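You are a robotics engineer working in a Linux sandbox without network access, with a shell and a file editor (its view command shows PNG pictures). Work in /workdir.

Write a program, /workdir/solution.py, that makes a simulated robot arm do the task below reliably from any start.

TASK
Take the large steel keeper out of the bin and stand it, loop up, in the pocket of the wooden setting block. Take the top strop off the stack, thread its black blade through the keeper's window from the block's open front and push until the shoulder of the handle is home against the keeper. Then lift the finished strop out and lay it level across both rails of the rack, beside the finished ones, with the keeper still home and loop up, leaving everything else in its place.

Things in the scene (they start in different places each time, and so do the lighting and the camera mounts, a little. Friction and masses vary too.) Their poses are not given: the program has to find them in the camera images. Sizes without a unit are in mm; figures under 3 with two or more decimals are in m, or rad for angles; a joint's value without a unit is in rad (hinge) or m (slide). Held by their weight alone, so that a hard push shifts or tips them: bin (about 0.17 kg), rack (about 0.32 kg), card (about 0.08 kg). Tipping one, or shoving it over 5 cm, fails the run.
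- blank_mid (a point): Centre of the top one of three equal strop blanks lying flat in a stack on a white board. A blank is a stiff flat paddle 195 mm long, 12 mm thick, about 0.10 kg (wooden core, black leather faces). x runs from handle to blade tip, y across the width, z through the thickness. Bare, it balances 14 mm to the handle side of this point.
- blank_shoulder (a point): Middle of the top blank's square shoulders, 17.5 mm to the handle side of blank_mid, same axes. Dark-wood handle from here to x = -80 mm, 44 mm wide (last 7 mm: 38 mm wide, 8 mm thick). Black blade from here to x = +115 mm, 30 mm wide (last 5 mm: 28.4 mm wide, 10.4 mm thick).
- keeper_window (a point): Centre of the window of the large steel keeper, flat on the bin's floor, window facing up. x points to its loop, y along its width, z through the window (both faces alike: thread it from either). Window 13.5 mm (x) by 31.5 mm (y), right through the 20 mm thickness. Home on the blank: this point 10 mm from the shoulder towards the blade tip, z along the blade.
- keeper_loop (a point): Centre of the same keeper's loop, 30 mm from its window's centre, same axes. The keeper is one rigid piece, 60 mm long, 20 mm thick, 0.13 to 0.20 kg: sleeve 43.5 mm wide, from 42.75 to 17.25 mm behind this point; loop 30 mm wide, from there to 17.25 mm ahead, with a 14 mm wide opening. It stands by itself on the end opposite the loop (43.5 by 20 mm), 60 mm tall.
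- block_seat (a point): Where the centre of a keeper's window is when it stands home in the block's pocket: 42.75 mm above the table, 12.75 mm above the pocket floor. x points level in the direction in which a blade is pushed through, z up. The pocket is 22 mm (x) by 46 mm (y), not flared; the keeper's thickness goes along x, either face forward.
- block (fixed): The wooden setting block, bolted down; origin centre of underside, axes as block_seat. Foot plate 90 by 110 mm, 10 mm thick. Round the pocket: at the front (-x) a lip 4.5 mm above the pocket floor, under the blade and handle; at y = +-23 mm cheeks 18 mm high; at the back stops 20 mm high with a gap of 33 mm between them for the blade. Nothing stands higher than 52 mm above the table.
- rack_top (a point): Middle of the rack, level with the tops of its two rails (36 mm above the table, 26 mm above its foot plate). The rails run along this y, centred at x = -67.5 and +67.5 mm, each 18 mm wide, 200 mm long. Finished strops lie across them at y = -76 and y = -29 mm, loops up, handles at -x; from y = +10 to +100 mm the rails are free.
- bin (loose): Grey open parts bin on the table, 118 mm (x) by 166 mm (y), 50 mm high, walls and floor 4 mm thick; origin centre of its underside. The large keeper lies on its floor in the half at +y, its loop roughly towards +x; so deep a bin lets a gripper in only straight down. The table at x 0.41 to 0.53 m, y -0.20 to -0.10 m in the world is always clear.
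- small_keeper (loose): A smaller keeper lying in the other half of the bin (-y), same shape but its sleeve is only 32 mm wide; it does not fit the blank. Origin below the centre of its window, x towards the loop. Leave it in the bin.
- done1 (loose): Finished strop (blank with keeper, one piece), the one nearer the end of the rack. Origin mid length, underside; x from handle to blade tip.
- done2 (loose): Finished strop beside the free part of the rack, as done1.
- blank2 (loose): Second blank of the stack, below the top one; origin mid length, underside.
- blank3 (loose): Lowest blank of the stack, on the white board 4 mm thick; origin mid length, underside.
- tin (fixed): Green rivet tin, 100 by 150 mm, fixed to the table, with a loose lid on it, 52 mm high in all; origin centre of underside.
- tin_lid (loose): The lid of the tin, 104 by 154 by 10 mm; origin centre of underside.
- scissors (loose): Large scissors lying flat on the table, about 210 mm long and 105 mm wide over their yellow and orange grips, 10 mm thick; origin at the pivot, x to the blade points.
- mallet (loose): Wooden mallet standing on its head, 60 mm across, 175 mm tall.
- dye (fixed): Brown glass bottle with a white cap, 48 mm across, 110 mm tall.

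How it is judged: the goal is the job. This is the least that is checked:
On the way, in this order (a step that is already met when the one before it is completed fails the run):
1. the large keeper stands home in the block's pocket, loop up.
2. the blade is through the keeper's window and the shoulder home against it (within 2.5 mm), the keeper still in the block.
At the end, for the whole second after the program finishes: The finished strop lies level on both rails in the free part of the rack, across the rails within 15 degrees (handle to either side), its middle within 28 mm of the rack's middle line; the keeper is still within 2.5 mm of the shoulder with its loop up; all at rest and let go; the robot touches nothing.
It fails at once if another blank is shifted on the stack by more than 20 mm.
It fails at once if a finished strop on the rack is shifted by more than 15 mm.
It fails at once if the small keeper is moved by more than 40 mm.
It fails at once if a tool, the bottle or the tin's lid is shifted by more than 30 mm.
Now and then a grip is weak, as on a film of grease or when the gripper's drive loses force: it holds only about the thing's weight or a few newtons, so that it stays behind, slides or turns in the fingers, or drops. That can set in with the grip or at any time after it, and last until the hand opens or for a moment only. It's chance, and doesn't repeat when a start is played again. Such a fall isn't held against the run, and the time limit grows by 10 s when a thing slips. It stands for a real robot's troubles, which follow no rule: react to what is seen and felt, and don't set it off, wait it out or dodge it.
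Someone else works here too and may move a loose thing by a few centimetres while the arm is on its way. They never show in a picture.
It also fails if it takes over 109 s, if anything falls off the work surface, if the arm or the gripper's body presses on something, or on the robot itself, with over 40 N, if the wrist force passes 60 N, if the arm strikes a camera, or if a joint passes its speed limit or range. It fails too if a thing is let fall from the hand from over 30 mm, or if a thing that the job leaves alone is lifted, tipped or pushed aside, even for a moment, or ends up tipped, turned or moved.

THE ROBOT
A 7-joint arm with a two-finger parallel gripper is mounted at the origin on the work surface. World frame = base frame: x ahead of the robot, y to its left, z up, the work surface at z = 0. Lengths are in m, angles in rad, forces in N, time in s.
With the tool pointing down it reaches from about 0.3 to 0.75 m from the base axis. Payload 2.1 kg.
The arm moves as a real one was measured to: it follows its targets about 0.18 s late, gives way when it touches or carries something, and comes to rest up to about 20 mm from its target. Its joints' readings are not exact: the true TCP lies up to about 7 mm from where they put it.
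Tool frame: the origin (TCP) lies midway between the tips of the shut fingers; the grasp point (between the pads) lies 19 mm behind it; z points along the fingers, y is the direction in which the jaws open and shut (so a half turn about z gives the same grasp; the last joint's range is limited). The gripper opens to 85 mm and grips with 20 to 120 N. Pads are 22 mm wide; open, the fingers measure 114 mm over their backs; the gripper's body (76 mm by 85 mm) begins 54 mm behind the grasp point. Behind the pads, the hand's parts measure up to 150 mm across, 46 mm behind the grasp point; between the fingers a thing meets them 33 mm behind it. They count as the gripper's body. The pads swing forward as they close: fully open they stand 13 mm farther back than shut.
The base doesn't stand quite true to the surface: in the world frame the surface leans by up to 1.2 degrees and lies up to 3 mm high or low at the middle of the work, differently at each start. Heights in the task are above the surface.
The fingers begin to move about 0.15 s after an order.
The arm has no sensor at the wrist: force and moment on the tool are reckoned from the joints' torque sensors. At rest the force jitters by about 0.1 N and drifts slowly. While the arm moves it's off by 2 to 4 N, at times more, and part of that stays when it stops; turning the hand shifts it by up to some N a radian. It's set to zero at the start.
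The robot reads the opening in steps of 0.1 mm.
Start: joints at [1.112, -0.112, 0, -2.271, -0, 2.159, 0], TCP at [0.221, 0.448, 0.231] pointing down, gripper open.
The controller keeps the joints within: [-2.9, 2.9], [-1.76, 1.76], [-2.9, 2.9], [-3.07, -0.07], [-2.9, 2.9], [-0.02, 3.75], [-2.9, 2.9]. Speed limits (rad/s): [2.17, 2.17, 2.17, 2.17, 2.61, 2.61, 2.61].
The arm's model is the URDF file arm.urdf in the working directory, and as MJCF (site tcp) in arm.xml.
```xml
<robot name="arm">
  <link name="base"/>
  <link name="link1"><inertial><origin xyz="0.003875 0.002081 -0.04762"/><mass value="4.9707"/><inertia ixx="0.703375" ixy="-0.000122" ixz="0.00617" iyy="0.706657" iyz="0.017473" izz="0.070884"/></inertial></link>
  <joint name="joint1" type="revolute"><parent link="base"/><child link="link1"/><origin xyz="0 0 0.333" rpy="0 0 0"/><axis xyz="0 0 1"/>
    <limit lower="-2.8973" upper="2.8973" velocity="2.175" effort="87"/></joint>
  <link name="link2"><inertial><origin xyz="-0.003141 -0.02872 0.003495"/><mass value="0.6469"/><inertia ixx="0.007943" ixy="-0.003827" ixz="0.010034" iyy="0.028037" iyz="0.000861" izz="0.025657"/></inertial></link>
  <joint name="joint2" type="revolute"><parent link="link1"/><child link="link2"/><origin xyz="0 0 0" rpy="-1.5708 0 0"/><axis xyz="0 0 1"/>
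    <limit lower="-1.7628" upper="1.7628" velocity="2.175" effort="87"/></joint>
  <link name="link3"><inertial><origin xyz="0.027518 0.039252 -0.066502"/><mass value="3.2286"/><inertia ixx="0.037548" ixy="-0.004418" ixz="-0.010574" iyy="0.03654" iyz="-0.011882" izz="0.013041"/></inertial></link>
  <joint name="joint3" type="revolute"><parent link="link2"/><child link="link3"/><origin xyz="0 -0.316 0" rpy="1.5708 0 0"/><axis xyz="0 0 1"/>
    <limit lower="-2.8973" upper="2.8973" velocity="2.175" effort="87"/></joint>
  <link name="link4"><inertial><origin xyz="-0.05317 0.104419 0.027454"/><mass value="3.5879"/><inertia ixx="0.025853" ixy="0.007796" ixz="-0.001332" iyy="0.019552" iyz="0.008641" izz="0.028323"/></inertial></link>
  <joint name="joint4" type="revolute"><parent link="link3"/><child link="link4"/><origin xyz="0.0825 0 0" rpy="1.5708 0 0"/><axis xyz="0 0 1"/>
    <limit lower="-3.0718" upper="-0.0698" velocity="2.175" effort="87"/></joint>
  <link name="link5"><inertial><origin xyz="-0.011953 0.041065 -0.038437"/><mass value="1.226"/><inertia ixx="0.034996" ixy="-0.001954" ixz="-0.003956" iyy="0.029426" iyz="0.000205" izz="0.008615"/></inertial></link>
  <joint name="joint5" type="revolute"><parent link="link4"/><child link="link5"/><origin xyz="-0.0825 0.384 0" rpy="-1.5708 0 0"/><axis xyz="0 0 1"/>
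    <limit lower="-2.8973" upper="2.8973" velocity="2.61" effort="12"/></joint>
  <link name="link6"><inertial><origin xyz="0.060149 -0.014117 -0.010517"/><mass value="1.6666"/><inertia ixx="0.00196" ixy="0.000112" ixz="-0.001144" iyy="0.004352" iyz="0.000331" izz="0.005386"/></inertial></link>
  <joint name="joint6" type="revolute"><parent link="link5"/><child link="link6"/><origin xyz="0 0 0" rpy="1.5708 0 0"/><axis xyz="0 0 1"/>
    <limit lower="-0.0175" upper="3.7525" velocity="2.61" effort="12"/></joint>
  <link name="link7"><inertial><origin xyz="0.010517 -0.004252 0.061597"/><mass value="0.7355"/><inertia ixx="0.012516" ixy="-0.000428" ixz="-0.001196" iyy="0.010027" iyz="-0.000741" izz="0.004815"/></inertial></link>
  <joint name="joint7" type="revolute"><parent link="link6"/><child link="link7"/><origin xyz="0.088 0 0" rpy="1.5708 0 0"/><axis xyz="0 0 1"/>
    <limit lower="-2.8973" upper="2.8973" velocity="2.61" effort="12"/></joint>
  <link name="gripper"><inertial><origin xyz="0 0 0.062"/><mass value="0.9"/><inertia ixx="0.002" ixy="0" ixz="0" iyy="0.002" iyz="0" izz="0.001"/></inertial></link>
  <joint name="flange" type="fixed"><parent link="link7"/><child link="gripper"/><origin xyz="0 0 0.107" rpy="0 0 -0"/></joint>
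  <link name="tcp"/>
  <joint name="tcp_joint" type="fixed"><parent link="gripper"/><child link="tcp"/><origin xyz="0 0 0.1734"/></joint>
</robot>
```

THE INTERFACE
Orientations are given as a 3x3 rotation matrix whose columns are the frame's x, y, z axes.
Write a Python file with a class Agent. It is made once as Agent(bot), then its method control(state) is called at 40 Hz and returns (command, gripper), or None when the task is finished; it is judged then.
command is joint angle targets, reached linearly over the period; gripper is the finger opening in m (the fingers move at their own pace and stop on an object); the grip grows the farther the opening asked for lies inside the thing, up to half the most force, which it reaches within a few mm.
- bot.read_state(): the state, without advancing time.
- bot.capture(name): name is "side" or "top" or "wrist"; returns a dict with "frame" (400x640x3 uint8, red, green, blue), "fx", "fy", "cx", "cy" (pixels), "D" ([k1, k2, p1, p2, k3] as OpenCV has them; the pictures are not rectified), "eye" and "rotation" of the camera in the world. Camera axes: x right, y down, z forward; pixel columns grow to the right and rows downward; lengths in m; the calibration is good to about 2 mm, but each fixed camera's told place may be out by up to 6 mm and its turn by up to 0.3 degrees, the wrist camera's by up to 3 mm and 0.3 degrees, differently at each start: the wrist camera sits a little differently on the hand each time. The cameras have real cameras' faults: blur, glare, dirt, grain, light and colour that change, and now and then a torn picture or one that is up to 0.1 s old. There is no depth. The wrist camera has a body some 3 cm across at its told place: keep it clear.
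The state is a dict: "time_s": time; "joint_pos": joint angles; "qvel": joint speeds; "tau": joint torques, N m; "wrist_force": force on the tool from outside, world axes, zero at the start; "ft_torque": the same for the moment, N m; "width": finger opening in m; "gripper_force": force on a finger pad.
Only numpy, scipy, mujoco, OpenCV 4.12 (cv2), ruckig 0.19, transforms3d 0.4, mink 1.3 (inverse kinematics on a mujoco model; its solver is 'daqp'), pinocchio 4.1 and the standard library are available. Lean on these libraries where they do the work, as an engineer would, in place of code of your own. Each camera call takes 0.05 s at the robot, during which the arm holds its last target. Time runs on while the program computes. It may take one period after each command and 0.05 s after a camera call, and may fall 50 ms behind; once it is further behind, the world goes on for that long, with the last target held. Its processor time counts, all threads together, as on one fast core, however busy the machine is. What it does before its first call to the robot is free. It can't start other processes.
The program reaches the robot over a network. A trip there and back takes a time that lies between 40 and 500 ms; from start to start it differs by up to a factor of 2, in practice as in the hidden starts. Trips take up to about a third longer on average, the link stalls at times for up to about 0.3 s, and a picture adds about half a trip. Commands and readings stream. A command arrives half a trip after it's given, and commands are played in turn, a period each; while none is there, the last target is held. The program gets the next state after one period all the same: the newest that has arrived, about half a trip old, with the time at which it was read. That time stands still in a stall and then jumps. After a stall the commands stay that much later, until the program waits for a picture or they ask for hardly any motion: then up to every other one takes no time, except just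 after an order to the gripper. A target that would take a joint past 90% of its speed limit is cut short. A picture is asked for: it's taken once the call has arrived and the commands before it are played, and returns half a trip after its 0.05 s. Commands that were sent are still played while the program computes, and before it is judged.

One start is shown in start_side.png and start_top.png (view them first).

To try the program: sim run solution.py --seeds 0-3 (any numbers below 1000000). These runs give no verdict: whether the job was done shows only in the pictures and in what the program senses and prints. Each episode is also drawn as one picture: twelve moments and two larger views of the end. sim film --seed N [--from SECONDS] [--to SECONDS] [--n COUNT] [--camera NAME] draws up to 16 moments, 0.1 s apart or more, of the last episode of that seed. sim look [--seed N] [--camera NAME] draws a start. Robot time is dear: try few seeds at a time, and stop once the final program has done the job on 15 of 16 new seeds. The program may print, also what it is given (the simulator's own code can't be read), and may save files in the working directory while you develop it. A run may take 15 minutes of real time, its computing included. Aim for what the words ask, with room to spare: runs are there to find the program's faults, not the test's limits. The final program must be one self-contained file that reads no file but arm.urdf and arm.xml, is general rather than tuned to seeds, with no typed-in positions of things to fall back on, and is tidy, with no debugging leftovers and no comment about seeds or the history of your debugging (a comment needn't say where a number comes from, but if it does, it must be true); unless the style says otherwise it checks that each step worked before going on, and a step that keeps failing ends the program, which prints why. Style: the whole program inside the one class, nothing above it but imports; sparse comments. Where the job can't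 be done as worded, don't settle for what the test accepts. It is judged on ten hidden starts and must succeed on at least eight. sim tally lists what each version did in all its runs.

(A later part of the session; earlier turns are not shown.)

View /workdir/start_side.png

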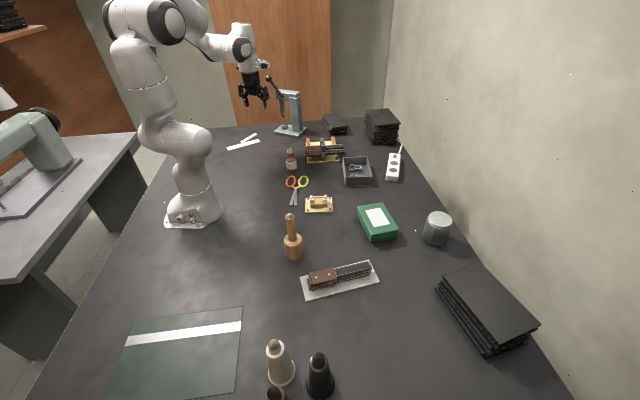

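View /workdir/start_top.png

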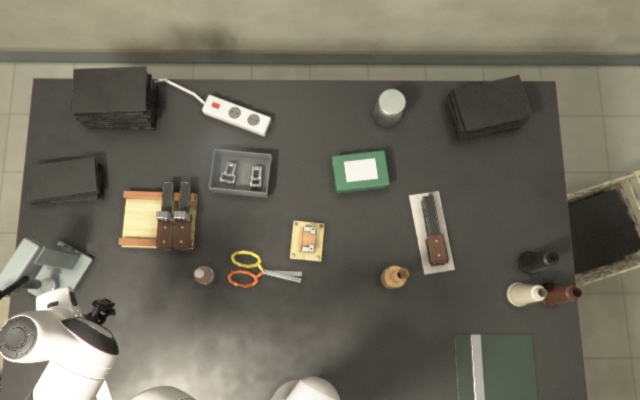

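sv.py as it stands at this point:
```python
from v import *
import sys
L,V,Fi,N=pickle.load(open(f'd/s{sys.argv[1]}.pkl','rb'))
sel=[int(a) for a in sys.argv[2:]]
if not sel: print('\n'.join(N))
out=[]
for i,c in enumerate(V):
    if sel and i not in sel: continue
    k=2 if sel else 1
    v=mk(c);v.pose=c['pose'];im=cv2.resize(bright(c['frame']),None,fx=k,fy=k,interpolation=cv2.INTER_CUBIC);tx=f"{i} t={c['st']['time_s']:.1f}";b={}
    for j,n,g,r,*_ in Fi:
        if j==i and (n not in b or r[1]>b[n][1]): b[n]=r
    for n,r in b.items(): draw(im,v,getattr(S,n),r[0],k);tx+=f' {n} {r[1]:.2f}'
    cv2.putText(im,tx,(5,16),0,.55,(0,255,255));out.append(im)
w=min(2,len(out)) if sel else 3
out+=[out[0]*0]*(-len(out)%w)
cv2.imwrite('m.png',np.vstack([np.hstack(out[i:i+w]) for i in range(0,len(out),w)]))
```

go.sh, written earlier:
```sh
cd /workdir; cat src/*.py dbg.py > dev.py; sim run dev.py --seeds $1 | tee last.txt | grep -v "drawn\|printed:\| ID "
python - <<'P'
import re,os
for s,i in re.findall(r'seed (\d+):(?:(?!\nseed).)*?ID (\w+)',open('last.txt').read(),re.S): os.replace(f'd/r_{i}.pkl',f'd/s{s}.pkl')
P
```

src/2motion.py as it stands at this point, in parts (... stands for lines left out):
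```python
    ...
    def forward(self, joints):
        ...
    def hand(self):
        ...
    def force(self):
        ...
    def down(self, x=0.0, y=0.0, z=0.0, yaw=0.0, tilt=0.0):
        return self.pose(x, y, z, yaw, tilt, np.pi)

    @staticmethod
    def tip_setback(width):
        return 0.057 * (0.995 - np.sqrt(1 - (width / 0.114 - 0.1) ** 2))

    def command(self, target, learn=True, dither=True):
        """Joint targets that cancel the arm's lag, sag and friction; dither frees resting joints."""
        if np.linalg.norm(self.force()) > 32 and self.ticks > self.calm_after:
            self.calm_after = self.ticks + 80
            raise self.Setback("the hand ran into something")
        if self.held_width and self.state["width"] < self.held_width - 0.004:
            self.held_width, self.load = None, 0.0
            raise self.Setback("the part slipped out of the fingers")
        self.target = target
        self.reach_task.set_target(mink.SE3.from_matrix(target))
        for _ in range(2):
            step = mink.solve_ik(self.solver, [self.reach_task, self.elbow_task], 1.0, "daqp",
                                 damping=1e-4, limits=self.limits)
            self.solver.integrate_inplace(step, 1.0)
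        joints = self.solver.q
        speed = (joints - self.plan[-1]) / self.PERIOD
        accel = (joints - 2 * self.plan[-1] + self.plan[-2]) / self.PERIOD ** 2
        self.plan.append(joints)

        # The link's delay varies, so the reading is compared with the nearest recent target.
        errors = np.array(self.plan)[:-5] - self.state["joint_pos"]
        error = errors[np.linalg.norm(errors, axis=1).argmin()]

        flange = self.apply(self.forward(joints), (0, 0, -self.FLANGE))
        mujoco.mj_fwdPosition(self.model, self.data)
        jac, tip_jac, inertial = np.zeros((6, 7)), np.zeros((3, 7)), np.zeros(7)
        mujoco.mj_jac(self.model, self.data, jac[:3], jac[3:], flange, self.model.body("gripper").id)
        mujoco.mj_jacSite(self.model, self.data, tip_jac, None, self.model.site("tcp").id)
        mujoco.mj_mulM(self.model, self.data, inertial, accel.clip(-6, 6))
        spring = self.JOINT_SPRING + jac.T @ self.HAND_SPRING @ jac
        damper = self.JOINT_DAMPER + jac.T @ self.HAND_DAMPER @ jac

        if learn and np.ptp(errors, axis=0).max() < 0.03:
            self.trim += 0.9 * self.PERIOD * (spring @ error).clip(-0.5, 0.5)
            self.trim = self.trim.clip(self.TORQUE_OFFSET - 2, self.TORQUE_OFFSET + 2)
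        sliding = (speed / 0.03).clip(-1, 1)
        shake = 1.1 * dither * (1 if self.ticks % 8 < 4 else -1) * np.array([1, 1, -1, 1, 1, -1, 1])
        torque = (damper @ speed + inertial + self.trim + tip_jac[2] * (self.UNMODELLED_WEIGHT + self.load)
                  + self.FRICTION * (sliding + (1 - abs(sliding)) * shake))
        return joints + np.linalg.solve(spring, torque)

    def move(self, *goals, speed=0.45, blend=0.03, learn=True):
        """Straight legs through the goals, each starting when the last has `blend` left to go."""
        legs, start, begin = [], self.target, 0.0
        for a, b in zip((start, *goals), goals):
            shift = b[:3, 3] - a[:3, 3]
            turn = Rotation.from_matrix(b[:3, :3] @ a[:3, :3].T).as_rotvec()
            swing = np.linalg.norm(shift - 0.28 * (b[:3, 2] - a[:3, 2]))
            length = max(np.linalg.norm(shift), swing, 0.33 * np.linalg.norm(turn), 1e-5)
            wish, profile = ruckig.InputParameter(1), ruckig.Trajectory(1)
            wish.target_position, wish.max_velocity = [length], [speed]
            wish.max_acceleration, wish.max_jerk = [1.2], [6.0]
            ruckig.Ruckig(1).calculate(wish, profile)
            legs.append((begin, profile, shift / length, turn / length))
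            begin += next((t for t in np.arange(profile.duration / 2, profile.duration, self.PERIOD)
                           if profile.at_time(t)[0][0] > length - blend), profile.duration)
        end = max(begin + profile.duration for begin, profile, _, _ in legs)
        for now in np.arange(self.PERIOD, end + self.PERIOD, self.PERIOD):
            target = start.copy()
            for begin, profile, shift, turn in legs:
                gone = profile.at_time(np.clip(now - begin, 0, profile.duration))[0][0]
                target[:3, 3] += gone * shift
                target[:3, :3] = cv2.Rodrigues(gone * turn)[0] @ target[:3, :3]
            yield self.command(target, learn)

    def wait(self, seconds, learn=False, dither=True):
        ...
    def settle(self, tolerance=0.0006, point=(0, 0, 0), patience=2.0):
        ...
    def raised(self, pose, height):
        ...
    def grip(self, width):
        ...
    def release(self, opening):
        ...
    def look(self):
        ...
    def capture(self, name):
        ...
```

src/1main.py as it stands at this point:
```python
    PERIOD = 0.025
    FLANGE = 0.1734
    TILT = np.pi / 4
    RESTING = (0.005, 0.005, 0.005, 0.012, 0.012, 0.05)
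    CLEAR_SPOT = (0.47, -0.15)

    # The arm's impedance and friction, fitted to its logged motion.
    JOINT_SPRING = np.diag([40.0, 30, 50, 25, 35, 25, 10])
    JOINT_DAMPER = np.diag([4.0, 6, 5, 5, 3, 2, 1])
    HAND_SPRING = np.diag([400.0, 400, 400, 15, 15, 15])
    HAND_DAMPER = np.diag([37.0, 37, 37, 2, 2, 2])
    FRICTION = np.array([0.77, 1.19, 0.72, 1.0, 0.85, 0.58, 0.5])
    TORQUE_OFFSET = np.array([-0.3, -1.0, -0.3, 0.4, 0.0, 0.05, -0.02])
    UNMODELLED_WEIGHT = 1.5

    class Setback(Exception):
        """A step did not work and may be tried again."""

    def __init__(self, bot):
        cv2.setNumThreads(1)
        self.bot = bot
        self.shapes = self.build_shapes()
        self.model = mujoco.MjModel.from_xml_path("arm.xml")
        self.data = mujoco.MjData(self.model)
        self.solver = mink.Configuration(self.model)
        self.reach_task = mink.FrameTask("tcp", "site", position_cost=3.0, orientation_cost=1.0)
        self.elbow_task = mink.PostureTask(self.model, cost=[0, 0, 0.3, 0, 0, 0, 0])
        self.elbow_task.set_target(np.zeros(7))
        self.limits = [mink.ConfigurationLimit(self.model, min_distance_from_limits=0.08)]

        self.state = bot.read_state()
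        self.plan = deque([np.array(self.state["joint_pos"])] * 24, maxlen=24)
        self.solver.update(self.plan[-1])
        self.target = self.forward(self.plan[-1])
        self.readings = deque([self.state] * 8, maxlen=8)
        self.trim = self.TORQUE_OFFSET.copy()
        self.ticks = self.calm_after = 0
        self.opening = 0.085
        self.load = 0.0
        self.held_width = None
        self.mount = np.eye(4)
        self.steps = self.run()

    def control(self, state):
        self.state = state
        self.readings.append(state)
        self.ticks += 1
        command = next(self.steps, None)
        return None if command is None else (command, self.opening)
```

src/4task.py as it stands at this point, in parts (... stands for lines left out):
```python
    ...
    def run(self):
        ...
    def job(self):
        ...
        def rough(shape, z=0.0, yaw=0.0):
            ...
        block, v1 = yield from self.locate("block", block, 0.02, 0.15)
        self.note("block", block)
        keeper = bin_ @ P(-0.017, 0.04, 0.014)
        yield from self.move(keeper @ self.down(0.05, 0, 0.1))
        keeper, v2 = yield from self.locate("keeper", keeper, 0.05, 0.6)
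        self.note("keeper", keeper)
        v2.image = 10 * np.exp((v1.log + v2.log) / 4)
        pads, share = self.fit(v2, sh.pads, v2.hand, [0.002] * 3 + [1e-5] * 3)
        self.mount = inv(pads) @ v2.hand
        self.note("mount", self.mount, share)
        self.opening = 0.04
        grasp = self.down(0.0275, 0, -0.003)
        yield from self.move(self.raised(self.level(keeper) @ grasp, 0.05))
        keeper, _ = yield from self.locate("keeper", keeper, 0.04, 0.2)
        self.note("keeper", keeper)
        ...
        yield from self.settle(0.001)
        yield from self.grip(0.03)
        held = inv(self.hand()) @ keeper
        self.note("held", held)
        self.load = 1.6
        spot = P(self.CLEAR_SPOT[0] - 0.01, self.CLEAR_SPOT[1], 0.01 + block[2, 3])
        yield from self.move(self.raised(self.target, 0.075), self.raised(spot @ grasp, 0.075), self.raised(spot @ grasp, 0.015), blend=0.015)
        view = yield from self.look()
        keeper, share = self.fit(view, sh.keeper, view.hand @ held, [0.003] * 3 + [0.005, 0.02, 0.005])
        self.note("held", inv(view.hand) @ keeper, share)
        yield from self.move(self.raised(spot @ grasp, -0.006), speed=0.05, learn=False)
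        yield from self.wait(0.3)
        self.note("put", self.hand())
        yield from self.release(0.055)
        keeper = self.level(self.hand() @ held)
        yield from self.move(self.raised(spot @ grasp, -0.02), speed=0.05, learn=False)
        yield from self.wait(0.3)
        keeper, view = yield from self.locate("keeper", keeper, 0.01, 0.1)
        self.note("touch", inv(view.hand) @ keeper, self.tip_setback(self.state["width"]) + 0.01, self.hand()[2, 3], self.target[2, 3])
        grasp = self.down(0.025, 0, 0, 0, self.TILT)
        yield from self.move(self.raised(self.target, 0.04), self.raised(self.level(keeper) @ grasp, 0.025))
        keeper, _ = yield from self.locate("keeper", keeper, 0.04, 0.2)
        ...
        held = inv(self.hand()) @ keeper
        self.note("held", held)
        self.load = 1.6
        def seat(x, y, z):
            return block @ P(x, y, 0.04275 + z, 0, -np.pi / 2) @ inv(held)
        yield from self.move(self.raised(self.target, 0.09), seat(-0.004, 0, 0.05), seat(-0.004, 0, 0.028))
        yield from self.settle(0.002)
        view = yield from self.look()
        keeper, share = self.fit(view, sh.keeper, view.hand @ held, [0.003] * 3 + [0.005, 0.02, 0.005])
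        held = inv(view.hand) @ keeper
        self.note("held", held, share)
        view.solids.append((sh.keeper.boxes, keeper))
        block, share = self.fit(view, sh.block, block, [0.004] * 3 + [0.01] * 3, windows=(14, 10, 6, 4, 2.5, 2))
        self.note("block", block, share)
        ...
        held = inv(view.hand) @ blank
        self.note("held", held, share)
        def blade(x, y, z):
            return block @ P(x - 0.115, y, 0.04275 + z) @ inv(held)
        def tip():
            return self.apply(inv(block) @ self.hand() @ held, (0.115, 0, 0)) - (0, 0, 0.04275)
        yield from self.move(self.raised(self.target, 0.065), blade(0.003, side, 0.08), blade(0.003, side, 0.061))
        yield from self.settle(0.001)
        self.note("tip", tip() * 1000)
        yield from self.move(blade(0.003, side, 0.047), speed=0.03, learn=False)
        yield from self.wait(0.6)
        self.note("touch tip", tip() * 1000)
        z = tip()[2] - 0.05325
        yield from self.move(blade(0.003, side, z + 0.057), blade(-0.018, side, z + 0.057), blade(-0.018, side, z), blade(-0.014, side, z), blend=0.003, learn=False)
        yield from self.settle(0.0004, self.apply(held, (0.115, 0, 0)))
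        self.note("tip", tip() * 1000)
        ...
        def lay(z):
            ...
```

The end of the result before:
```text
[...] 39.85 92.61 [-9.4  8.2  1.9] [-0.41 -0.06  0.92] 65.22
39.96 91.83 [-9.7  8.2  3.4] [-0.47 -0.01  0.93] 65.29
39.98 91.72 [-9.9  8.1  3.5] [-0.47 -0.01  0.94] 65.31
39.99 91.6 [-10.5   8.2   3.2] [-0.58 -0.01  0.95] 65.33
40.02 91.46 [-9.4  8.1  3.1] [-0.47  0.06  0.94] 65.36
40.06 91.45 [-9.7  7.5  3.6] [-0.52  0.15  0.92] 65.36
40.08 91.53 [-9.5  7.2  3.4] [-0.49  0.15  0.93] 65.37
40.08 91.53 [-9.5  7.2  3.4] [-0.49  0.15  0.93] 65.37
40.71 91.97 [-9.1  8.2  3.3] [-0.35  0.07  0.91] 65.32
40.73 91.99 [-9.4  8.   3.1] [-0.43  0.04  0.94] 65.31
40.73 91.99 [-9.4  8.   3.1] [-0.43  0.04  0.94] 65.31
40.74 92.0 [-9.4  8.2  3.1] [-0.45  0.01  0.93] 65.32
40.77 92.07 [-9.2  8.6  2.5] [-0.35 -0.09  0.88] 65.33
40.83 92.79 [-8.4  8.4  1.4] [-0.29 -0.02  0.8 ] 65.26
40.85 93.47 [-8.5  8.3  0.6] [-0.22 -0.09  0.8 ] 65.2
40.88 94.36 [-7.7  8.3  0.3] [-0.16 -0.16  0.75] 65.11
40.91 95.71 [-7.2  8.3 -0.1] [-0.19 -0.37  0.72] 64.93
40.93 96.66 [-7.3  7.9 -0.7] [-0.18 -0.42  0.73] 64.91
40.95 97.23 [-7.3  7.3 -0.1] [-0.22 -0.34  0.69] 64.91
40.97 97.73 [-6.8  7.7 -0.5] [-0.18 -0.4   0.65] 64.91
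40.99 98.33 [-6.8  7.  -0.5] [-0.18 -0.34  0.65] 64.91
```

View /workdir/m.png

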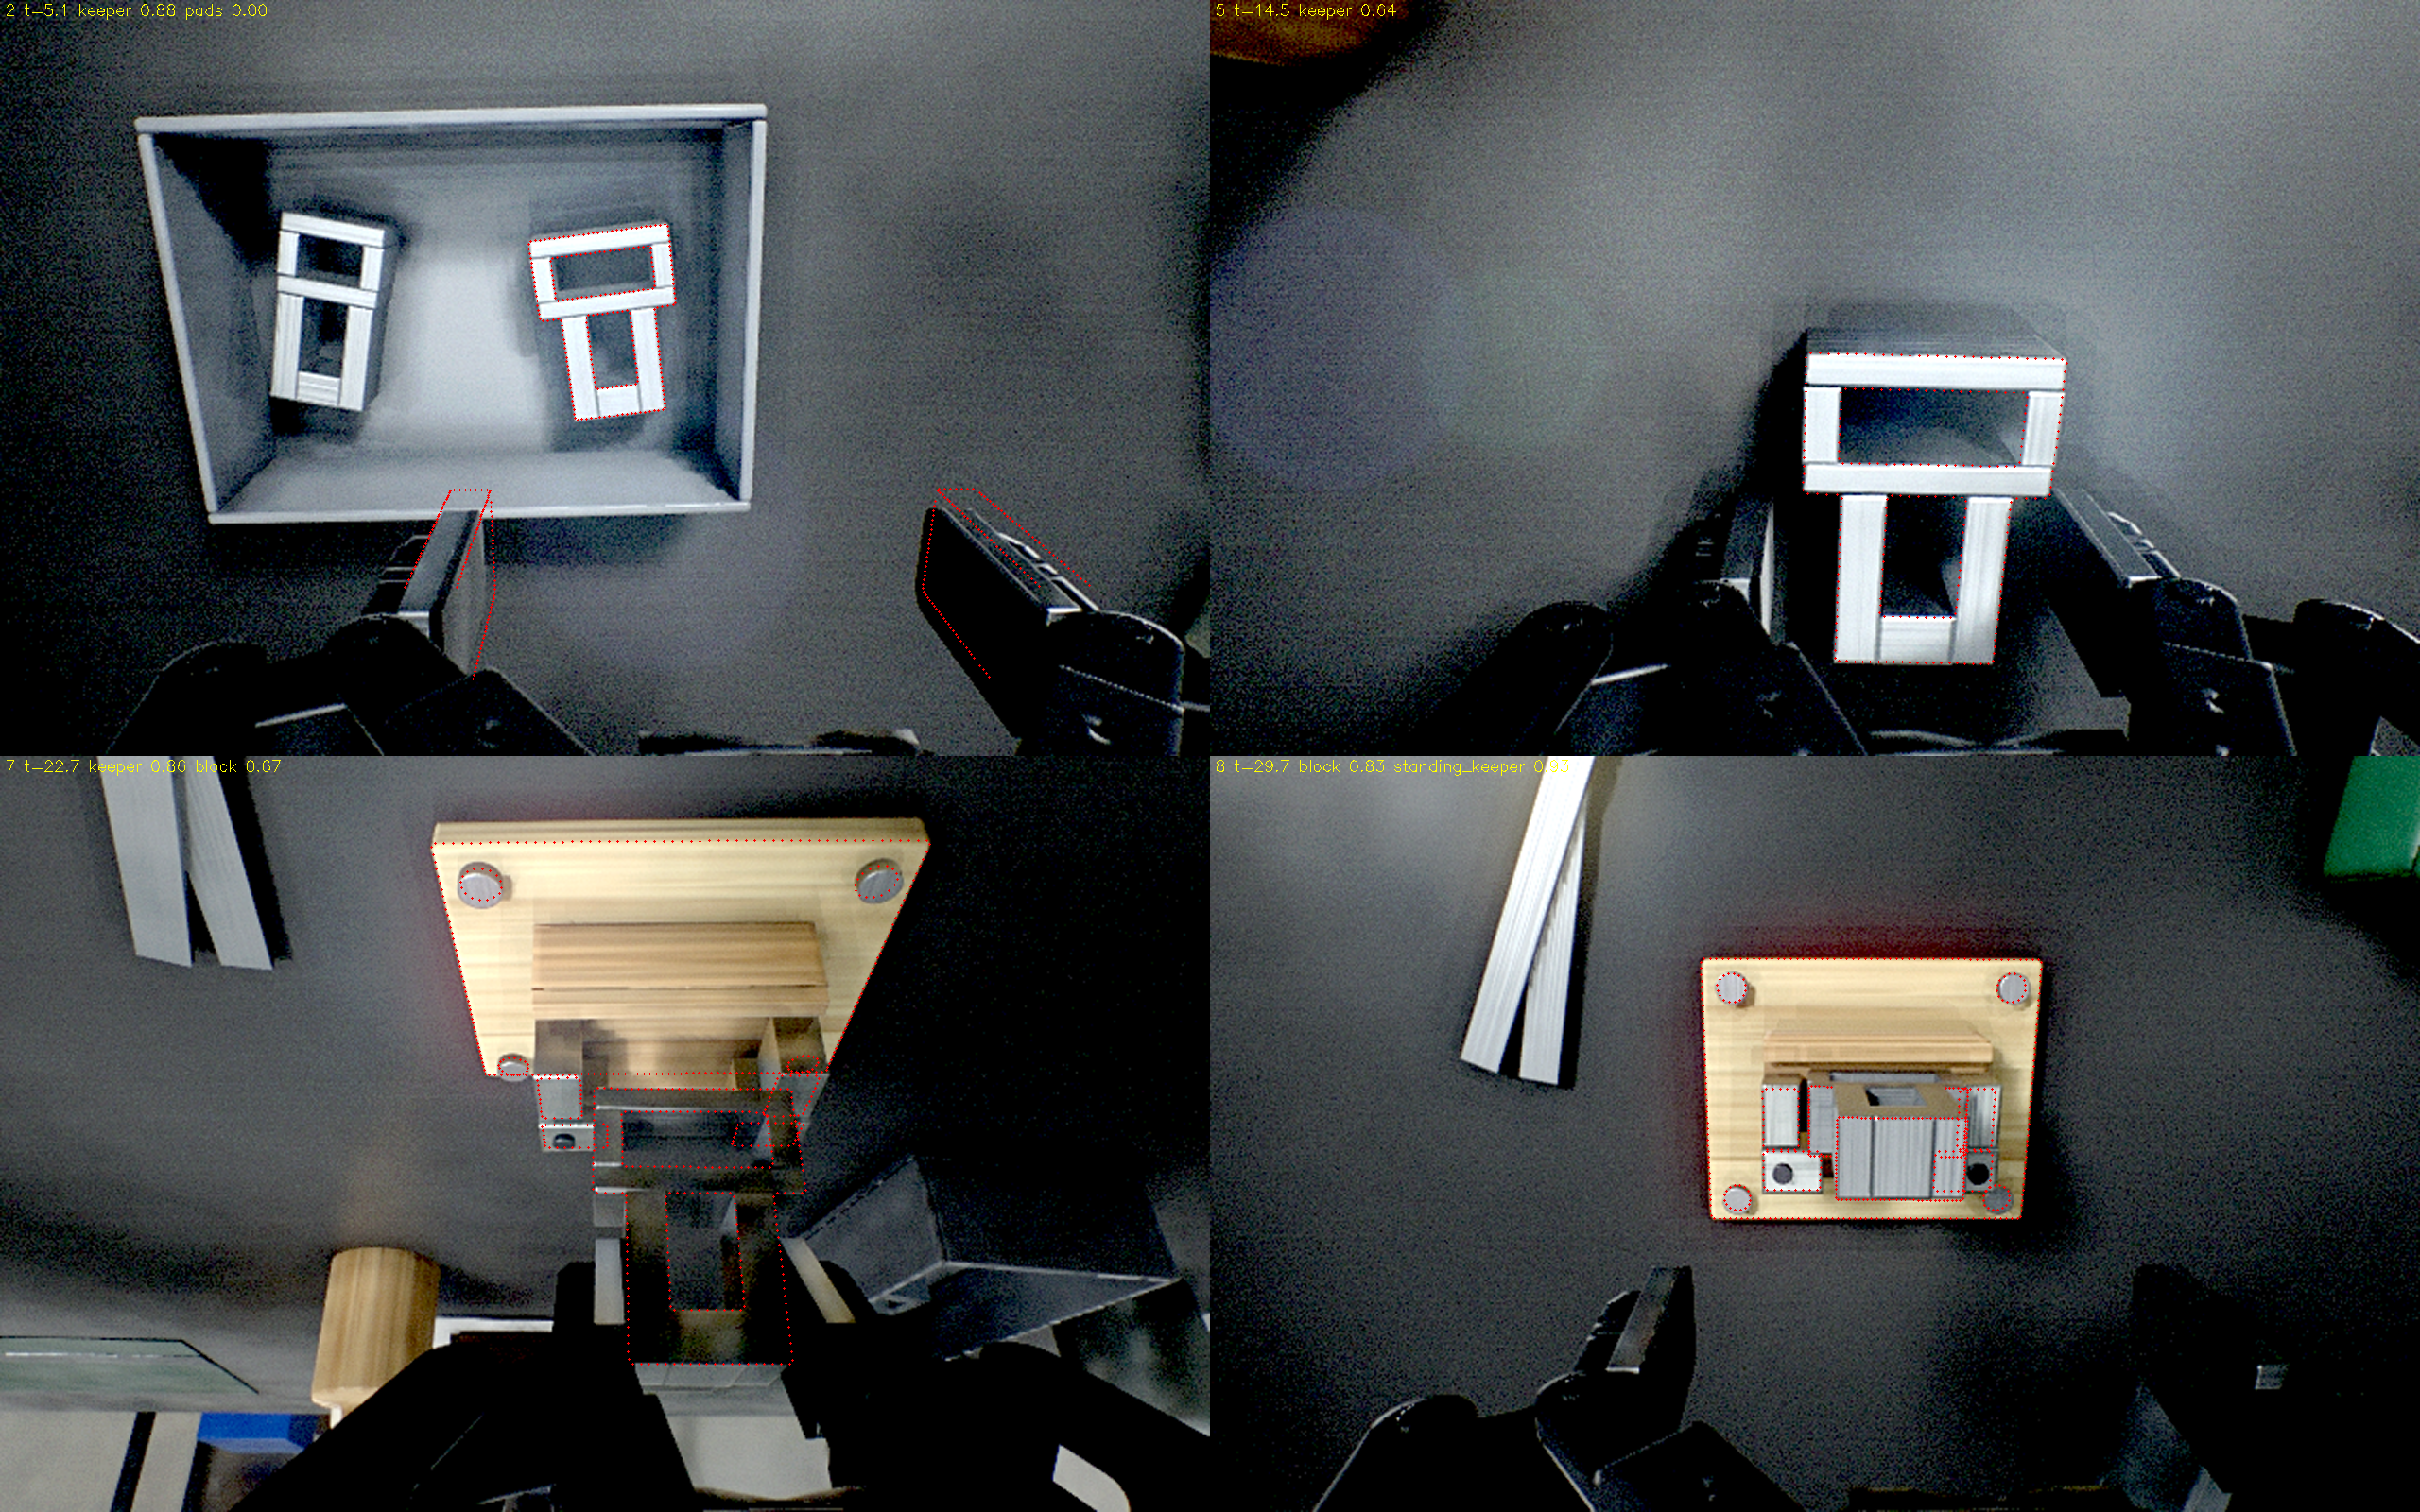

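```bash
cd /workdir; cat > ed.py <<'E'
def R(f,a,b):
    import glob
    f=glob.glob(f'src/{f}*')[0];s=open(f).read();assert s.count(a)==1,(s.count(a),a);open(f,'w').write(s.replace(a,b))
def B(f,a,z,b):
    import glob
    f=glob.glob(f'src/{f}*')[0];s=open(f).read();i=s.index(a);j=s.index(z,i) if z else len(s);open(f,'w').write(s[:i]+b+s[j:])
E
python - <<'E'
from ed import *
B(2,"        self.reach_task.set_target","        speed = (joints","        joints = self.solve(target, self.plan[-1], 2)\n")
R(2,"    def command(",'''    def solve(self, target, joints, rounds):
        self.solver.update(joints)
        self.reach_task.set_target(mink.SE3.from_matrix(target))
        for _ in range(rounds):
            step = mink.solve_ik(self.solver, [self.reach_task, self.elbow_task], 1.0, "daqp",
                                 damping=1e-4, limits=self.limits)
            self.solver.integrate_inplace(step, 0.4 / max(0.4, abs(step).max()))
        return self.solver.q

    def command(''')
R(2,"legs, start, begin = [], self.target, 0.0","legs, start, joints, begin = [], self.target, self.plan[-1], 0.0")
B(2,"            swing =","            wish, profile",'''            before, joints = joints, self.solve(b, joints, 12)
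            if np.linalg.norm(self.between(self.forward(joints), b)) > 0.02:
                raise self.Setback("a pose is out of the arm's reach")
            length = max(np.linalg.norm(shift), 0.28 * abs(joints - before).max(), 1e-5)
''')
R(1,"        self.solver.update(self.plan[-1])\n","")
R(4,"        pads, share = self.fit(v2, sh.pads, v2.hand, [0.002] * 3 + [1e-5] * 3)\n",'''        v2.solids = []
        pads, share = max((self.fit(v2, sh.pads, v2.hand @ P(x, y), [0.002] * 3 + [1e-5] * 3, windows=(4, 2.5, 2)) for x in (-0.002, 0, 0.002) for y in (-0.002, 0, 0.002)), key=lambda r: r[1])
''')
R(4,"-0.006), speed=0.05","-0.005), speed=0.025")
R(4,"-0.02), speed=0.05","-0.016), speed=0.025")
B(4,"        yield from self.move(blade(0.003, side, 0.047)","        view = yield from self.look()\n        blank, share = self.fit(view, sh.blank, view.hand @ held, [0.003] * 3 + [0.005, 0.02",'''        rest, onset = self.state["gripper_force"], None
        for z in np.arange(0.064, 0.04, -0.0003):
            yield self.command(blade(0.003, side, z), learn=False)
            now = self.apply(inv(block) @ self.forward(self.state["joint_pos"]) @ held, (0.115, 0, 0))[2] - 0.04275
            if onset is None and abs(self.state["gripper_force"] - rest) > 0.04:
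                onset = now
                self.note("onset", (now - 0.05325) * 1000)
            if onset is not None and z < onset - 0.007:
                break
        yield from self.wait(0.6)
        self.note("touch tip", tip() * 1000 - (0, 0, 53.25), z * 1000 - 53.25)
        dz = onset + 0.0003 - 0.05325
        held = held @ P(-0.035) @ P(pitch=dz / 0.142) @ P(0.035)
        z = 0
        yield from self.move(blade(0.003, side, 0.057), blade(-0.024, side, 0.057), blade(-0.024, side, z), blade(-0.017, side, z), blend=0.003, learn=False)
        yield from self.settle(0.0005, self.apply(held, (0.115, 0, 0)))
        self.note("tip", tip() * 1000)
        x, trail, off = -0.017, deque(maxlen=26), np.array([side, 0.0])
        for i in range(600):
            at = tip()[0]
            trail.append(at)
            stuck = len(trail) == 26 and at - trail[10] < 0.0008
            x = min(x + (0.07 if at > 0.02 else 0.025) * self.PERIOD, at + (0.035 if at > 0.02 else 0.012), 0.118)
            if at > 0.1 and stuck:
                break
            if i % 20 == 0:
                self.note("tip", tip() * 1000, round(x * 1000, 1))
            yield self.command(blade(x, *off), learn=False)
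            if stuck:
                self.note("stuck", tip() * 1000)
                past = deque([off] * 20, maxlen=20)
                pat = [r * np.array([np.cos(a), np.sin(a)]) for r, n in ((0.001, 4), (0.002, 8), (0.003, 12)) for a in np.arange(n) * 2 * np.pi / n]
                for k in range(len(pat) * 24):
                    past.append(off + pat[k // 24])
                    x = at + 0.002 + 0.0045 * np.cos((k + 5) / 24 * 2 * np.pi)
                    yield self.command(blade(x, *np.mean(list(past)[-6:], 0)), learn=False)
                    if tip()[0] > at + 0.002:
                        off = past[0]
                        self.note("freed", off * 1000)
                        break
                else:
                    raise self.Setback("stuck")
                trail.clear()
                yield from self.move(blade(at + 0.006, *off), learn=False)
                x = at + 0.006
        self.note("tip", tip() * 1000)
''')
R(4,"blade(0.003, side, 0.061)","blade(0.003, side, 0.064)")
E
time sh go.sh 3-6; for s in 3 4 5 6; do echo; python sv.py $s; cp m.png m$s.png; done
```

```text
seed 3: ran (59.04 s, 0.91 s of it while the program computed)
  peaks (forces smoothed over 0.04 s; joint_speed as a share of its limit): {'wrist_N': 12.57, 'joint_speed': 0.8}
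seed 4: ran (45.05 s, 0.65 s of it while the program computed)
  peaks (forces smoothed over 0.04 s; joint_speed as a share of its limit): {'wrist_N': 14.37, 'joint_speed': 0.75}
    Traceback (most recent call last):
      File "/workdir/dev.py", line 625, in control
        try: r = super().control(st)
                 ~~~~~~~~~~~~~~~^^^^
      File "/workdir/dev.py", line 61, in control
        command = next(self.steps, None)
      File "/workdir/dev.py", line 414, in run
        yield from self.job()
      File "/workdir/dev.py", line 540, in job
        dz = onset + 0.0003 - 0.05325
             ~~~~~~^~~~~~~~
    TypeError: unsupported operand type(s) for +: 'NoneType' and 'float'
    Traceback (most recent call last):
      File "/workdir/dev.py", line 625, in control
        try: r = super().control(st)
                 ~~~~~~~~~~~~~~~^^^^
      File "/workdir/dev.py", line 61, in control
        command = next(self.steps, None)
      File "/workdir/dev.py", line 414, in run
        yield from self.job()
      File "/workdir/dev.py", line 540, in job
        dz = onset + 0.0003 - 0.05325
             ~~~~~~^~~~~~~~
    TypeError: unsupported operand type(s) for +: 'NoneType' and 'float'
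seed 5: ran (55.78 s, 0.92 s of it while the program computed)
  peaks (forces smoothed over 0.04 s; joint_speed as a share of its limit): {'wrist_N': 14.77, 'joint_speed': 0.76}
seed 6: ran (58.01 s, 0.94 s of it while the program computed)
  peaks (forces smoothed over 0.04 s; joint_speed as a share of its limit): {'wrist_N': 10.94, 'joint_speed': 0.77}
4 run

3.1 block [458.08 -26.4   -1.5  -87.99  -0.23   1.29]  | F [-0.2 -3.5 -2.7] w 85.0 g 0
4.7 keeper [ 641.38 -132.79   15.85   -3.28    0.06   -0.02]  | F [-2.2 -3.  -1.1] w 85.0 g 0
4.7 mount [-0.37  0.53  1.26  0.   -0.    0.  ] 0.5484  | F [-2.2 -3.  -1.1] w 85.0 g 0
6.0 keeper [ 641.03 -132.41   15.51   -3.1    -0.01   -0.17]  | F [ 2.  -2.3 -2.4] w 40.0 g 0
8.0 held [-27.72   0.17  -2.15   0.02  -0.02 179.84]  | F [ 0.5 -2.8 -2.1] w 28.4 g 62
10.5 held [-28.01  -0.09  -2.62  -0.07   0.45 179.82] 0.6154  | F [-0.7 -2.8 -4.2] w 28.4 g 62
11.8 put [ 487.53 -150.34    4.45    0.02   -0.13  179.96]  | F [-1.5 -2.  -2.5] w 28.4 g 63
13.6 touch [-28.09  -0.02 -12.77   0.32   0.32 179.62] 0.014 -0.0051 -0.0105  | F [-1.9 -1.3 -0.1] w 55.0 g 1
15.8 keeper [ 457.61 -152.26    4.98   -0.68   -0.42    0.06]  | F [ 1.  -3.7 -2.8] w 55.0 g 0
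17.1 held [ -17.9     0.07   17.05    0.11   45.05 -179.92]  | F [-1.1 -2.8 -3.2] w 28.7 g 62
20.7 held [-19.76   0.39  14.79  -0.17  44.95 179.83] 0.6737  | F [-3.  -3.2 -2.9] w 28.7 g 62
20.7 block [457.99 -25.74  -2.01 -88.26  -0.48   1.62] 0.7336  | F [-3.  -3.2 -2.9] w 28.7 g 62
22.4 in block [-2.73 -0.33 67.16  0.01 -0.01  0.02]  | F [-2.1 -3.  -1.5] w 28.7 g 62
23.3 in block [-2.95 -0.42 53.29  0.01 -0.01 -0.  ]  | F [ 0.5 -2.2 -2.1] w 28.7 g 62
24.8 in block [-0.5   1.24 43.69  0.38  0.12  0.22]  | F [-3.3  0.3  2.1] w 28.7 g 63
27.3 block [456.49 -26.18  -2.44 -88.    -0.22   1.35]  | F [-1.5 -4.9 -2. ] w 85.0 g 0
27.3 seated [ 0.39  1.09 42.57 -0.83  0.13  0.02] 0.8345  | F [-1.5 -4.9 -2. ] w 85.0 g 0
30.0 blank [ 468.39 -401.74   31.89    0.66   -0.46    0.12]  | F [ 2.2 -1.5 -1. ] w 63.9 g 0
31.2 blank [ 468.67 -400.15   30.93    2.01    0.09   -0.07]  | F [ 0.1 -2.3 -0.7] w 63.9 g 0
32.9 held [  18.87    0.06   -4.65   -0.06   -0.05 -179.96]  | F [-0.  -2.9 -2.3] w 42.2 g 63
33.9 held [ 18.94   0.1   -5.59  -0.57  -0.12 179.95] 0.7344  | F [-0.6 -2.6 -4.7] w 42.2 g 63
37.6 tip [ 3.34  1.61 63.42]  | F [-0.3 -3.6 -2.1] w 42.2 g 63
38.8 onset -0.7617  | F [-0.8 -4.7 -2.1] w 42.2 g 63
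39.8 touch tip [ 3.25  1.64 -3.25] -7.85  | F [-1.6 -3.3  2. ] w 42.2 g 63
41.9 tip [-16.72   1.46   0.17]  | F [-1.2 -3.4 -3.5] w 42.2 g 63
41.9 tip [-16.72   1.46   0.17] -16.4  | F [-1.2 -3.4 -3.5] w 42.2 g 63
42.4 tip [-12.61   1.47   0.15] -3.9  | F [-1.3 -1.7 -4.2] w 42.2 g 63
42.9 stuck [-11.25   1.77  -0.07]  | F [-1.5  3.6 -3.9] w 42.2 g 63
45.9 freed [3.09 0.  ]  | F [-1.6 -1.2 -3.5] w 42.2 g 63
46.3 tip [-10.99   3.01   0.79] -3.4  | F [-2.4 -3.  -3.6] w 42.2 g 63
46.8 tip [0.7  3.85 0.24] 9.1  | F [-1.4 -4.2 -2.6] w 42.2 g 63
47.3 tip [13.18  3.94 -0.15] 21.6  | F [-1.1 -3.9 -3.5] w 42.2 g 63
47.8 tip [25.81  3.92 -0.26] 45.4  | F [-2.  -4.6 -3.1] w 42.2 g 63
48.3 tip [57.2   3.75 -0.13] 80.4  | F [-2.1 -3.1 -2.7] w 42.2 g 63
48.9 tip [94.83  2.78  0.64] 115.4  | F [-2.4 -2.8 -2.1] w 42.2 g 63
49.4 tip [104.24   3.27   0.07] 118.0  | F [-2.3  2.2 -1.7] w 42.2 g 63
49.4 tip [104.27   3.28   0.07]  | F [-2.1  2.5 -1.8] w 42.2 g 63
49.9 held [ 19.4    0.04  -4.36  -0.1    0.64 179.92] 0.8438  | F [-2.3  2.1 -1.5] w 42.2 g 63
49.9 home [ 9.87 -0.42 -0.11  0.1   0.4   1.11] 0.5975  | F [-2.3  2.1 -1.5] w 42.2 g 63
53.7 rack [506.   394.32  30.56  -3.79  -0.83   0.19]  | F [ 0.  -2.2 -5. ] w 42.2 g 63
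57.5 laid [-13.15  58.79   7.85  -0.11   0.9   -0.28]  | F [ 1.6 -2.3 -1.3] w 60.0 g 0

3.4 block [491.78 -11.53   1.68 -96.55  -0.8    0.19]  | F [1.8 4.8 0.6] w 85.0 g 0
5.3 keeper [639.99 200.33  13.4   -1.8   -0.02  -0.09]  | F [ 1.7  5.9 -0.6] w 85.0 g 0
5.3 mount [-0.33  0.37 -2.13  0.    0.    0.  ] 0.625  | F [ 1.7  5.9 -0.6] w 85.0 g 0
6.7 keeper [639.31 200.74  15.54  -1.69  -0.35  -0.18]  | F [1.8 3.5 1.7] w 40.0 g 0
9.0 held [-27.6    0.01  -2.81   0.01   0.31 179.83]  | F [ 2.6  6.3 -0.1] w 28.5 g 62
12.0 held [-27.72  -0.27  -2.44  -0.06   1.01 179.84] 0.6685  | F [ 2.6  5.5 -2.2] w 28.5 g 62
13.2 put [ 488.05 -150.4    10.83   -0.02   -0.18  179.95]  | F [0.7 5.8 3.6] w 28.5 g 62
15.3 touch [-26.63  -0.09 -11.34   0.46   0.28 179.88] 0.014 0.002 -0.0073  | F [1.1 6.4 6. ] w 55.0 g 3
17.6 keeper [ 458.45 -152.49   13.57   -0.64    0.55   -0.25]  | F [3.1 5.5 2.6] w 55.0 g 0
19.9 held [ -17.12    0.19   17.57   -0.     45.05 -179.99]  | F [4.2 4.7 1.2] w 28.7 g 63
23.7 held [-16.14   0.25  21.51  -0.14  45.14 179.93] 0.6096  | F [ 6.8  6.2 -3.8] w 28.4 g 65
23.7 block [492.13 -10.54   4.67 -96.54  -1.11  -0.47] 0.7651  | F [ 6.8  6.2 -3.8] w 28.4 g 65
25.2 in block [-2.55 -0.16 67.11 -0.01 -0.02  0.05]  | F [ 7.2  7.2 -4.4] w 28.4 g 65
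26.1 in block [-3.31  1.1  58.67  0.06 -0.12  0.21]  | F [ 8.2  8.2 -1.2] w 28.4 g 65
27.6 in block [ 1.88  1.94 58.99  0.3  -0.71  0.5 ]  | F [ 6.  12.   8.1] w 28.4 g 66
30.2 block [490.84 -11.24   3.92 -96.53  -0.68   0.05]  | F [ 6.3  5.7 -2. ] w 85.0 g 0
30.2 seated [-0.79 -1.19 42.96  0.1  -0.09  0.16] 0.449  | F [ 6.3  5.7 -2. ] w 85.0 g 0
33.1 blank [ 491.22 -400.8    40.11    2.55    0.08   -0.  ]  | F [0.3 5.8 0.4] w 63.9 g 0
34.6 blank [ 491.33 -399.74   40.3     2.74    0.2    -0.09]  | F [ 1.2  5.4 -0.1] w 63.9 g 0
36.4 held [  18.71   -0.12   -4.69   -0.19   -0.06 -179.97]  | F [0.5 5.8 1.4] w 42.2 g 63
37.7 held [  19.55   -0.27   -4.62   -0.23   -0.15 -179.98] 0.9333  | F [ 1.5  4.9 -3.5] w 42.2 g 63
40.9 tip [ 3.41 -1.33 64.33]  | F [ 8.1  5.4 -1.1] w 42.2 g 63
43.5 touch tip [  3.65  -1.42 -13.19] -13.25  | F [ 8.2  6.2 -1.4] w 42.2 g 63

3.2 block [484.91   6.12  -0.69 -93.27   0.49   0.32]  | F [ 4.  -1.9 -0.1] w 85.0 g 0
4.8 keeper [ 628.24 -151.67   10.23    9.57    0.23   -0.02]  | F [ 4.9 -1.6  2.2] w 85.0 g 0
4.8 mount [ 1.06  1.03 -1.51 -0.   -0.    0.  ] 0.5363  | F [ 4.9 -1.6  2.2] w 85.0 g 0
6.0 keeper [ 629.46 -151.68   12.17    9.67    0.1    -0.06]  | F [ 4.3 -3.1 -0.4] w 40.0 g 0
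8.0 held [-27.58   0.15  -1.88  -0.01  -0.16 179.96]  | F [ 3.  -1.4 -0.7] w 28.4 g 62
10.5 held [-27.04  -0.24  -3.    -0.17   0.24 179.93] 0.7278  | F [ 5.3 -1.1 -2.5] w 28.4 g 62
11.7 put [ 488.14 -150.53    5.33   -0.03   -0.21  179.93]  | F [ 4.7 -0.9 -0.1] w 28.4 g 62
13.6 touch [-26.03   0.   -12.71  -0.12  -0.08 179.93] 0.014 -0.0043 -0.0097  | F [ 2.2 -2.1  3.6] w 55.0 g 2
15.7 keeper [ 459.37 -152.65    7.5    -0.22   -0.43    0.16]  | F [ 6.4 -1.1 -3.7] w 55.0 g 0
17.0 held [ -17.42    0.24   17.14    0.04   45.12 -179.96]  | F [ 8.7 -2.3 -3.3] w 28.7 g 63
20.6 held [ -18.07    0.02   16.06    0.06   45.74 -179.96] 0.7872  | F [ 4.6 -1.6 -1.1] w 28.7 g 63
20.6 block [487.27   6.55   1.48 -93.16   0.36   0.45] 0.6898  | F [ 4.6 -1.6 -1.1] w 28.7 g 63
22.3 in block [-2.78 -0.25 67.26 -0.03 -0.08 -0.  ]  | F [ 5.6 -1.2 -0.7] w 28.7 g 63
23.2 in block [-2.91 -0.48 53.35  0.03 -0.02 -0.01]  | F [ 4.7 -1.4 -1.7] w 28.7 g 63
24.6 in block [ 1.03  0.93 43.94  0.22 -0.02  0.22]  | F [ 2.6 -1.8  1.3] w 28.7 g 63
27.1 block [485.79   5.66   0.78 -93.29   0.7    0.23]  | F [ 4.1 -4.9  0.5] w 85.0 g 0
27.1 seated [ 0.65  1.41 41.39  0.54  0.03  0.01] 0.8207  | F [ 4.1 -4.9  0.5] w 85.0 g 0
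29.4 blank [467.82 402.52  39.9   -5.78  -0.99   0.08]  | F [ 3.7 -1.7 -0.4] w 63.9 g 0
30.6 blank [467.18 403.25  41.12  -5.66  -0.4    0.34]  | F [ 5.7 -1.1 -0.2] w 63.9 g 0
32.2 held [ 18.42   0.38  -4.64  -0.08  -0.1  179.9 ]  | F [ 3.5 -3.1  0.2] w 42.3 g 63
33.2 held [ 18.32  -0.21  -5.87   0.     0.42 179.95] 0.7806  | F [ 5.6 -2.2 -1.8] w 42.3 g 63
35.9 tip [ 3.04  0.63 63.36]  | F [ 3.9 -6.5 -1.8] w 42.3 g 63
37.1 onset 0.1484  | F [ 4.  -6.8 -1.5] w 42.3 g 63
38.0 touch tip [ 3.19  0.98 -1.83] -6.95  | F [ 3.7 -6.4  1.3] w 42.3 g 63
39.9 tip [-16.97   1.68   0.39]  | F [ 3.7 -6.2 -0.9] w 42.3 g 63
39.9 tip [-16.97   1.68   0.39] -16.4  | F [ 3.7 -6.2 -0.9] w 42.3 g 63
40.3 tip [-12.85   1.11  -0.14] -3.9  | F [ 3.7 -5.8 -0.1] w 42.3 g 63
40.8 tip [-4.91  1.87 -0.63] 7.1  | F [ 4.7 -3.1 -0.3] w 42.3 g 63
41.3 tip [ 8.82  2.36 -0.4 ] 17.5  | F [ 5.8 -5.7  0.6] w 42.3 g 63
41.9 tip [21.52  2.07 -0.74] 33.3  | F [ 5.2 -5.8 -0.5] w 42.3 g 63
42.4 tip [45.47  1.37  0.1 ] 68.3  | F [ 3.7 -6.5 -1.2] w 42.3 g 63
42.9 tip [80.44  0.7   0.04] 103.3  | F [ 3.  -5.7 -0.7] w 42.3 g 63
43.3 tip [105.35   1.54  -0.93] 118.0  | F [ 4.  -1.5 -2.5] w 42.3 g 63
43.6 tip [105.41   1.7   -0.82]  | F [ 3.9 -0.1 -2.9] w 42.3 g 63
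44.1 held [ 18.13  -0.01  -6.08  -0.07   1.06 179.9 ] 0.7959  | F [ 3.4 -0.7 -3.2] w 42.3 g 63
44.1 home [10.78 -0.25 -0.08 -0.1  -0.55  0.53] 0.4568  | F [ 3.4 -0.7 -3.2] w 42.3 g 63
48.3 rack [ 462.31 -365.05   35.68   -0.07   -0.02   -0.1 ]  | F [ 3.8 -1.2 -2.6] w 42.3 g 63
54.3 laid [-15.71  37.56   3.78 -11.28  -0.1    0.09]  | F [ 3.5 -1.6  3.3] w 60.0 g 0

3.5 block [476.46 -19.79   4.42 -91.57  -0.23  -0.31]  | F [ 3.4 -4.9  0.5] w 85.0 g 0
5.3 keeper [643.82 203.74  18.61  12.64  -0.3   -0.12]  | F [ 0.3 -3.7 -0.2] w 85.0 g 0
5.3 mount [-0.77  1.2   2.14  0.   -0.    0.  ] 0.5927  | F [ 0.3 -3.7 -0.2] w 85.0 g 0
6.8 keeper [642.8  203.45  16.54  12.97  -0.32  -0.15]  | F [ 1.3 -2.7 -0.2] w 40.0 g 0
9.0 held [-27.73   0.16  -2.83  -0.04   0.3  179.86]  | F [ 0.7 -2.4  0.4] w 28.4 g 62
12.0 held [-27.96   0.16  -1.23  -0.13   2.97 179.84] 0.7049  | F [ 1.6 -4.7 -1.1] w 28.2 g 66
13.3 put [ 487.86 -150.31   14.49   -0.02   -0.14  179.95]  | F [ 2.  -4.3  2.6] w 28.2 g 67
15.4 touch [-25.21   0.39 -12.66  -0.07   0.33 179.91] 0.014 0.0006 -0.0046  | F [ 0.7 -3.9  4.7] w 55.0 g 2
17.6 keeper [ 460.04 -152.67   12.65   -0.1     0.46   -0.1 ]  | F [-0.6 -3.1 -3.3] w 55.0 g 0
19.4 held [ -17.01    0.25   17.2     0.07   45.04 -179.95]  | F [ 0.6 -3.5 -1.4] w 28.7 g 62
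23.4 held [-17.77   0.07  16.33  -0.06  45.49 179.92] 0.7419  | F [-3.6 -8.3  0.9] w 28.7 g 62
23.4 block [476.11 -20.19   3.73 -91.56  -0.65  -0.49] 0.7246  | F [-3.6 -8.3  0.9] w 28.7 g 62
24.4 in block [-2.45  0.04 67.04  0.   -0.08 -0.  ]  | F [-2.3 -9.2  0.2] w 28.7 g 62
25.3 in block [-2.82 -0.5  53.23  0.04 -0.   -0.02]  | F [-2.5 -9.   3.6] w 28.7 g 62
26.7 in block [ 0.48  1.29 44.24  0.27  0.11  0.23]  | F [-3.  -7.7  5.9] w 28.7 g 62
29.4 block [474.65 -21.04   2.19 -91.36  -0.36   0.44]  | F [ -3.7 -10.1  -0.2] w 85.0 g 0
29.4 seated [ 1.1   2.12 42.94  0.47  0.14 -0.09] 0.8571  | F [ -3.7 -10.1  -0.2] w 85.0 g 0
31.7 blank [502.98 379.13  39.52   8.02  -0.4    0.2 ]  | F [-0.3 -3.3 -0.1] w 63.9 g 0
33.1 blank [502.2  379.92  40.17   8.05  -0.6    0.12]  | F [ 2.1 -2.6  0.6] w 63.9 g 0
34.9 held [ 18.99   0.3   -3.86  -0.08  -0.11 179.93]  | F [ 2.8 -2.9 -0.4] w 42.2 g 64
36.1 held [ 18.75  -0.18  -4.26  -0.34   0.18 179.97] 0.8594  | F [ 1.6 -4.  -1.4] w 42.2 g 64
38.7 tip [ 3.19  1.28 63.42]  | F [-3.5 -9.1  0.2] w 42.2 g 64
39.8 onset 2.8536  | F [ -5.7 -10.1   0.3] w 42.2 g 64
40.6 touch tip [3.08 2.09 0.61] -4.25  | F [-5.4 -8.9  2.9] w 42.2 g 64
42.6 tip [-16.89   2.54   0.18]  | F [-2.6 -8.5 -1.1] w 42.2 g 64
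42.6 tip [-16.89   2.54   0.18] -16.4  | F [-2.6 -8.5 -1.1] w 42.2 g 64
43.1 tip [-15.36   2.06   0.25] -3.9  | F [-1.8 -8.7 -0.5] w 42.2 g 64
43.6 tip [-8.43  3.17 -0.  ] 3.6  | F [-1.5 -7.1 -0.7] w 42.2 g 64
44.1 tip [1.96 3.24 0.77] 14.0  | F [-2.  -8.2 -1. ] w 42.2 g 64
44.6 tip [13.02  3.1   0.3 ] 25.0  | F [-2.7 -8.6 -1.1] w 42.2 g 64
45.1 tip [23.42  3.14  0.09] 42.0  | F [-1.7 -9.1  0.1] w 42.2 g 64
45.6 tip [35.27  2.96  0.16] 70.3  | F [-1.8 -8.1  0.3] w 42.2 g 64
46.1 tip [67.33  2.23  0.48] 102.3  | F [-2.7 -7.9 -1.2] w 42.2 g 64
46.6 tip [99.78  2.85  0.55] 118.0  | F [-3.1 -8.9 -0.8] w 42.2 g 64
47.1 tip [104.28   2.98  -0.22]  | F [-3.2 -3.7 -1.9] w 42.2 g 64
47.8 held [  18.76   -0.28   -3.55   -0.6    -1.33 -179.98] 0.8063  | F [-2.5 -4.1 -2.2] w 42.2 g 64
47.8 home [10.16 -0.45 -0.57 -0.74 -1.31  0.12] 0.7975  | F [-2.5 -4.1 -2.2] w 42.2 g 64
52.2 rack [ 536.76 -352.     36.03   -3.42   -0.23    0.15]  | F [ 1.5 -3.1 -3.3] w 42.2 g 64
56.5 laid [-20.93  76.86   7.57  11.68   0.12  -0.15]  | F [ 0.9 -3.1  2.2] w 60.0 g 0

real	1m8.883s
user	0m0.055s
sys	0m0.004s
```

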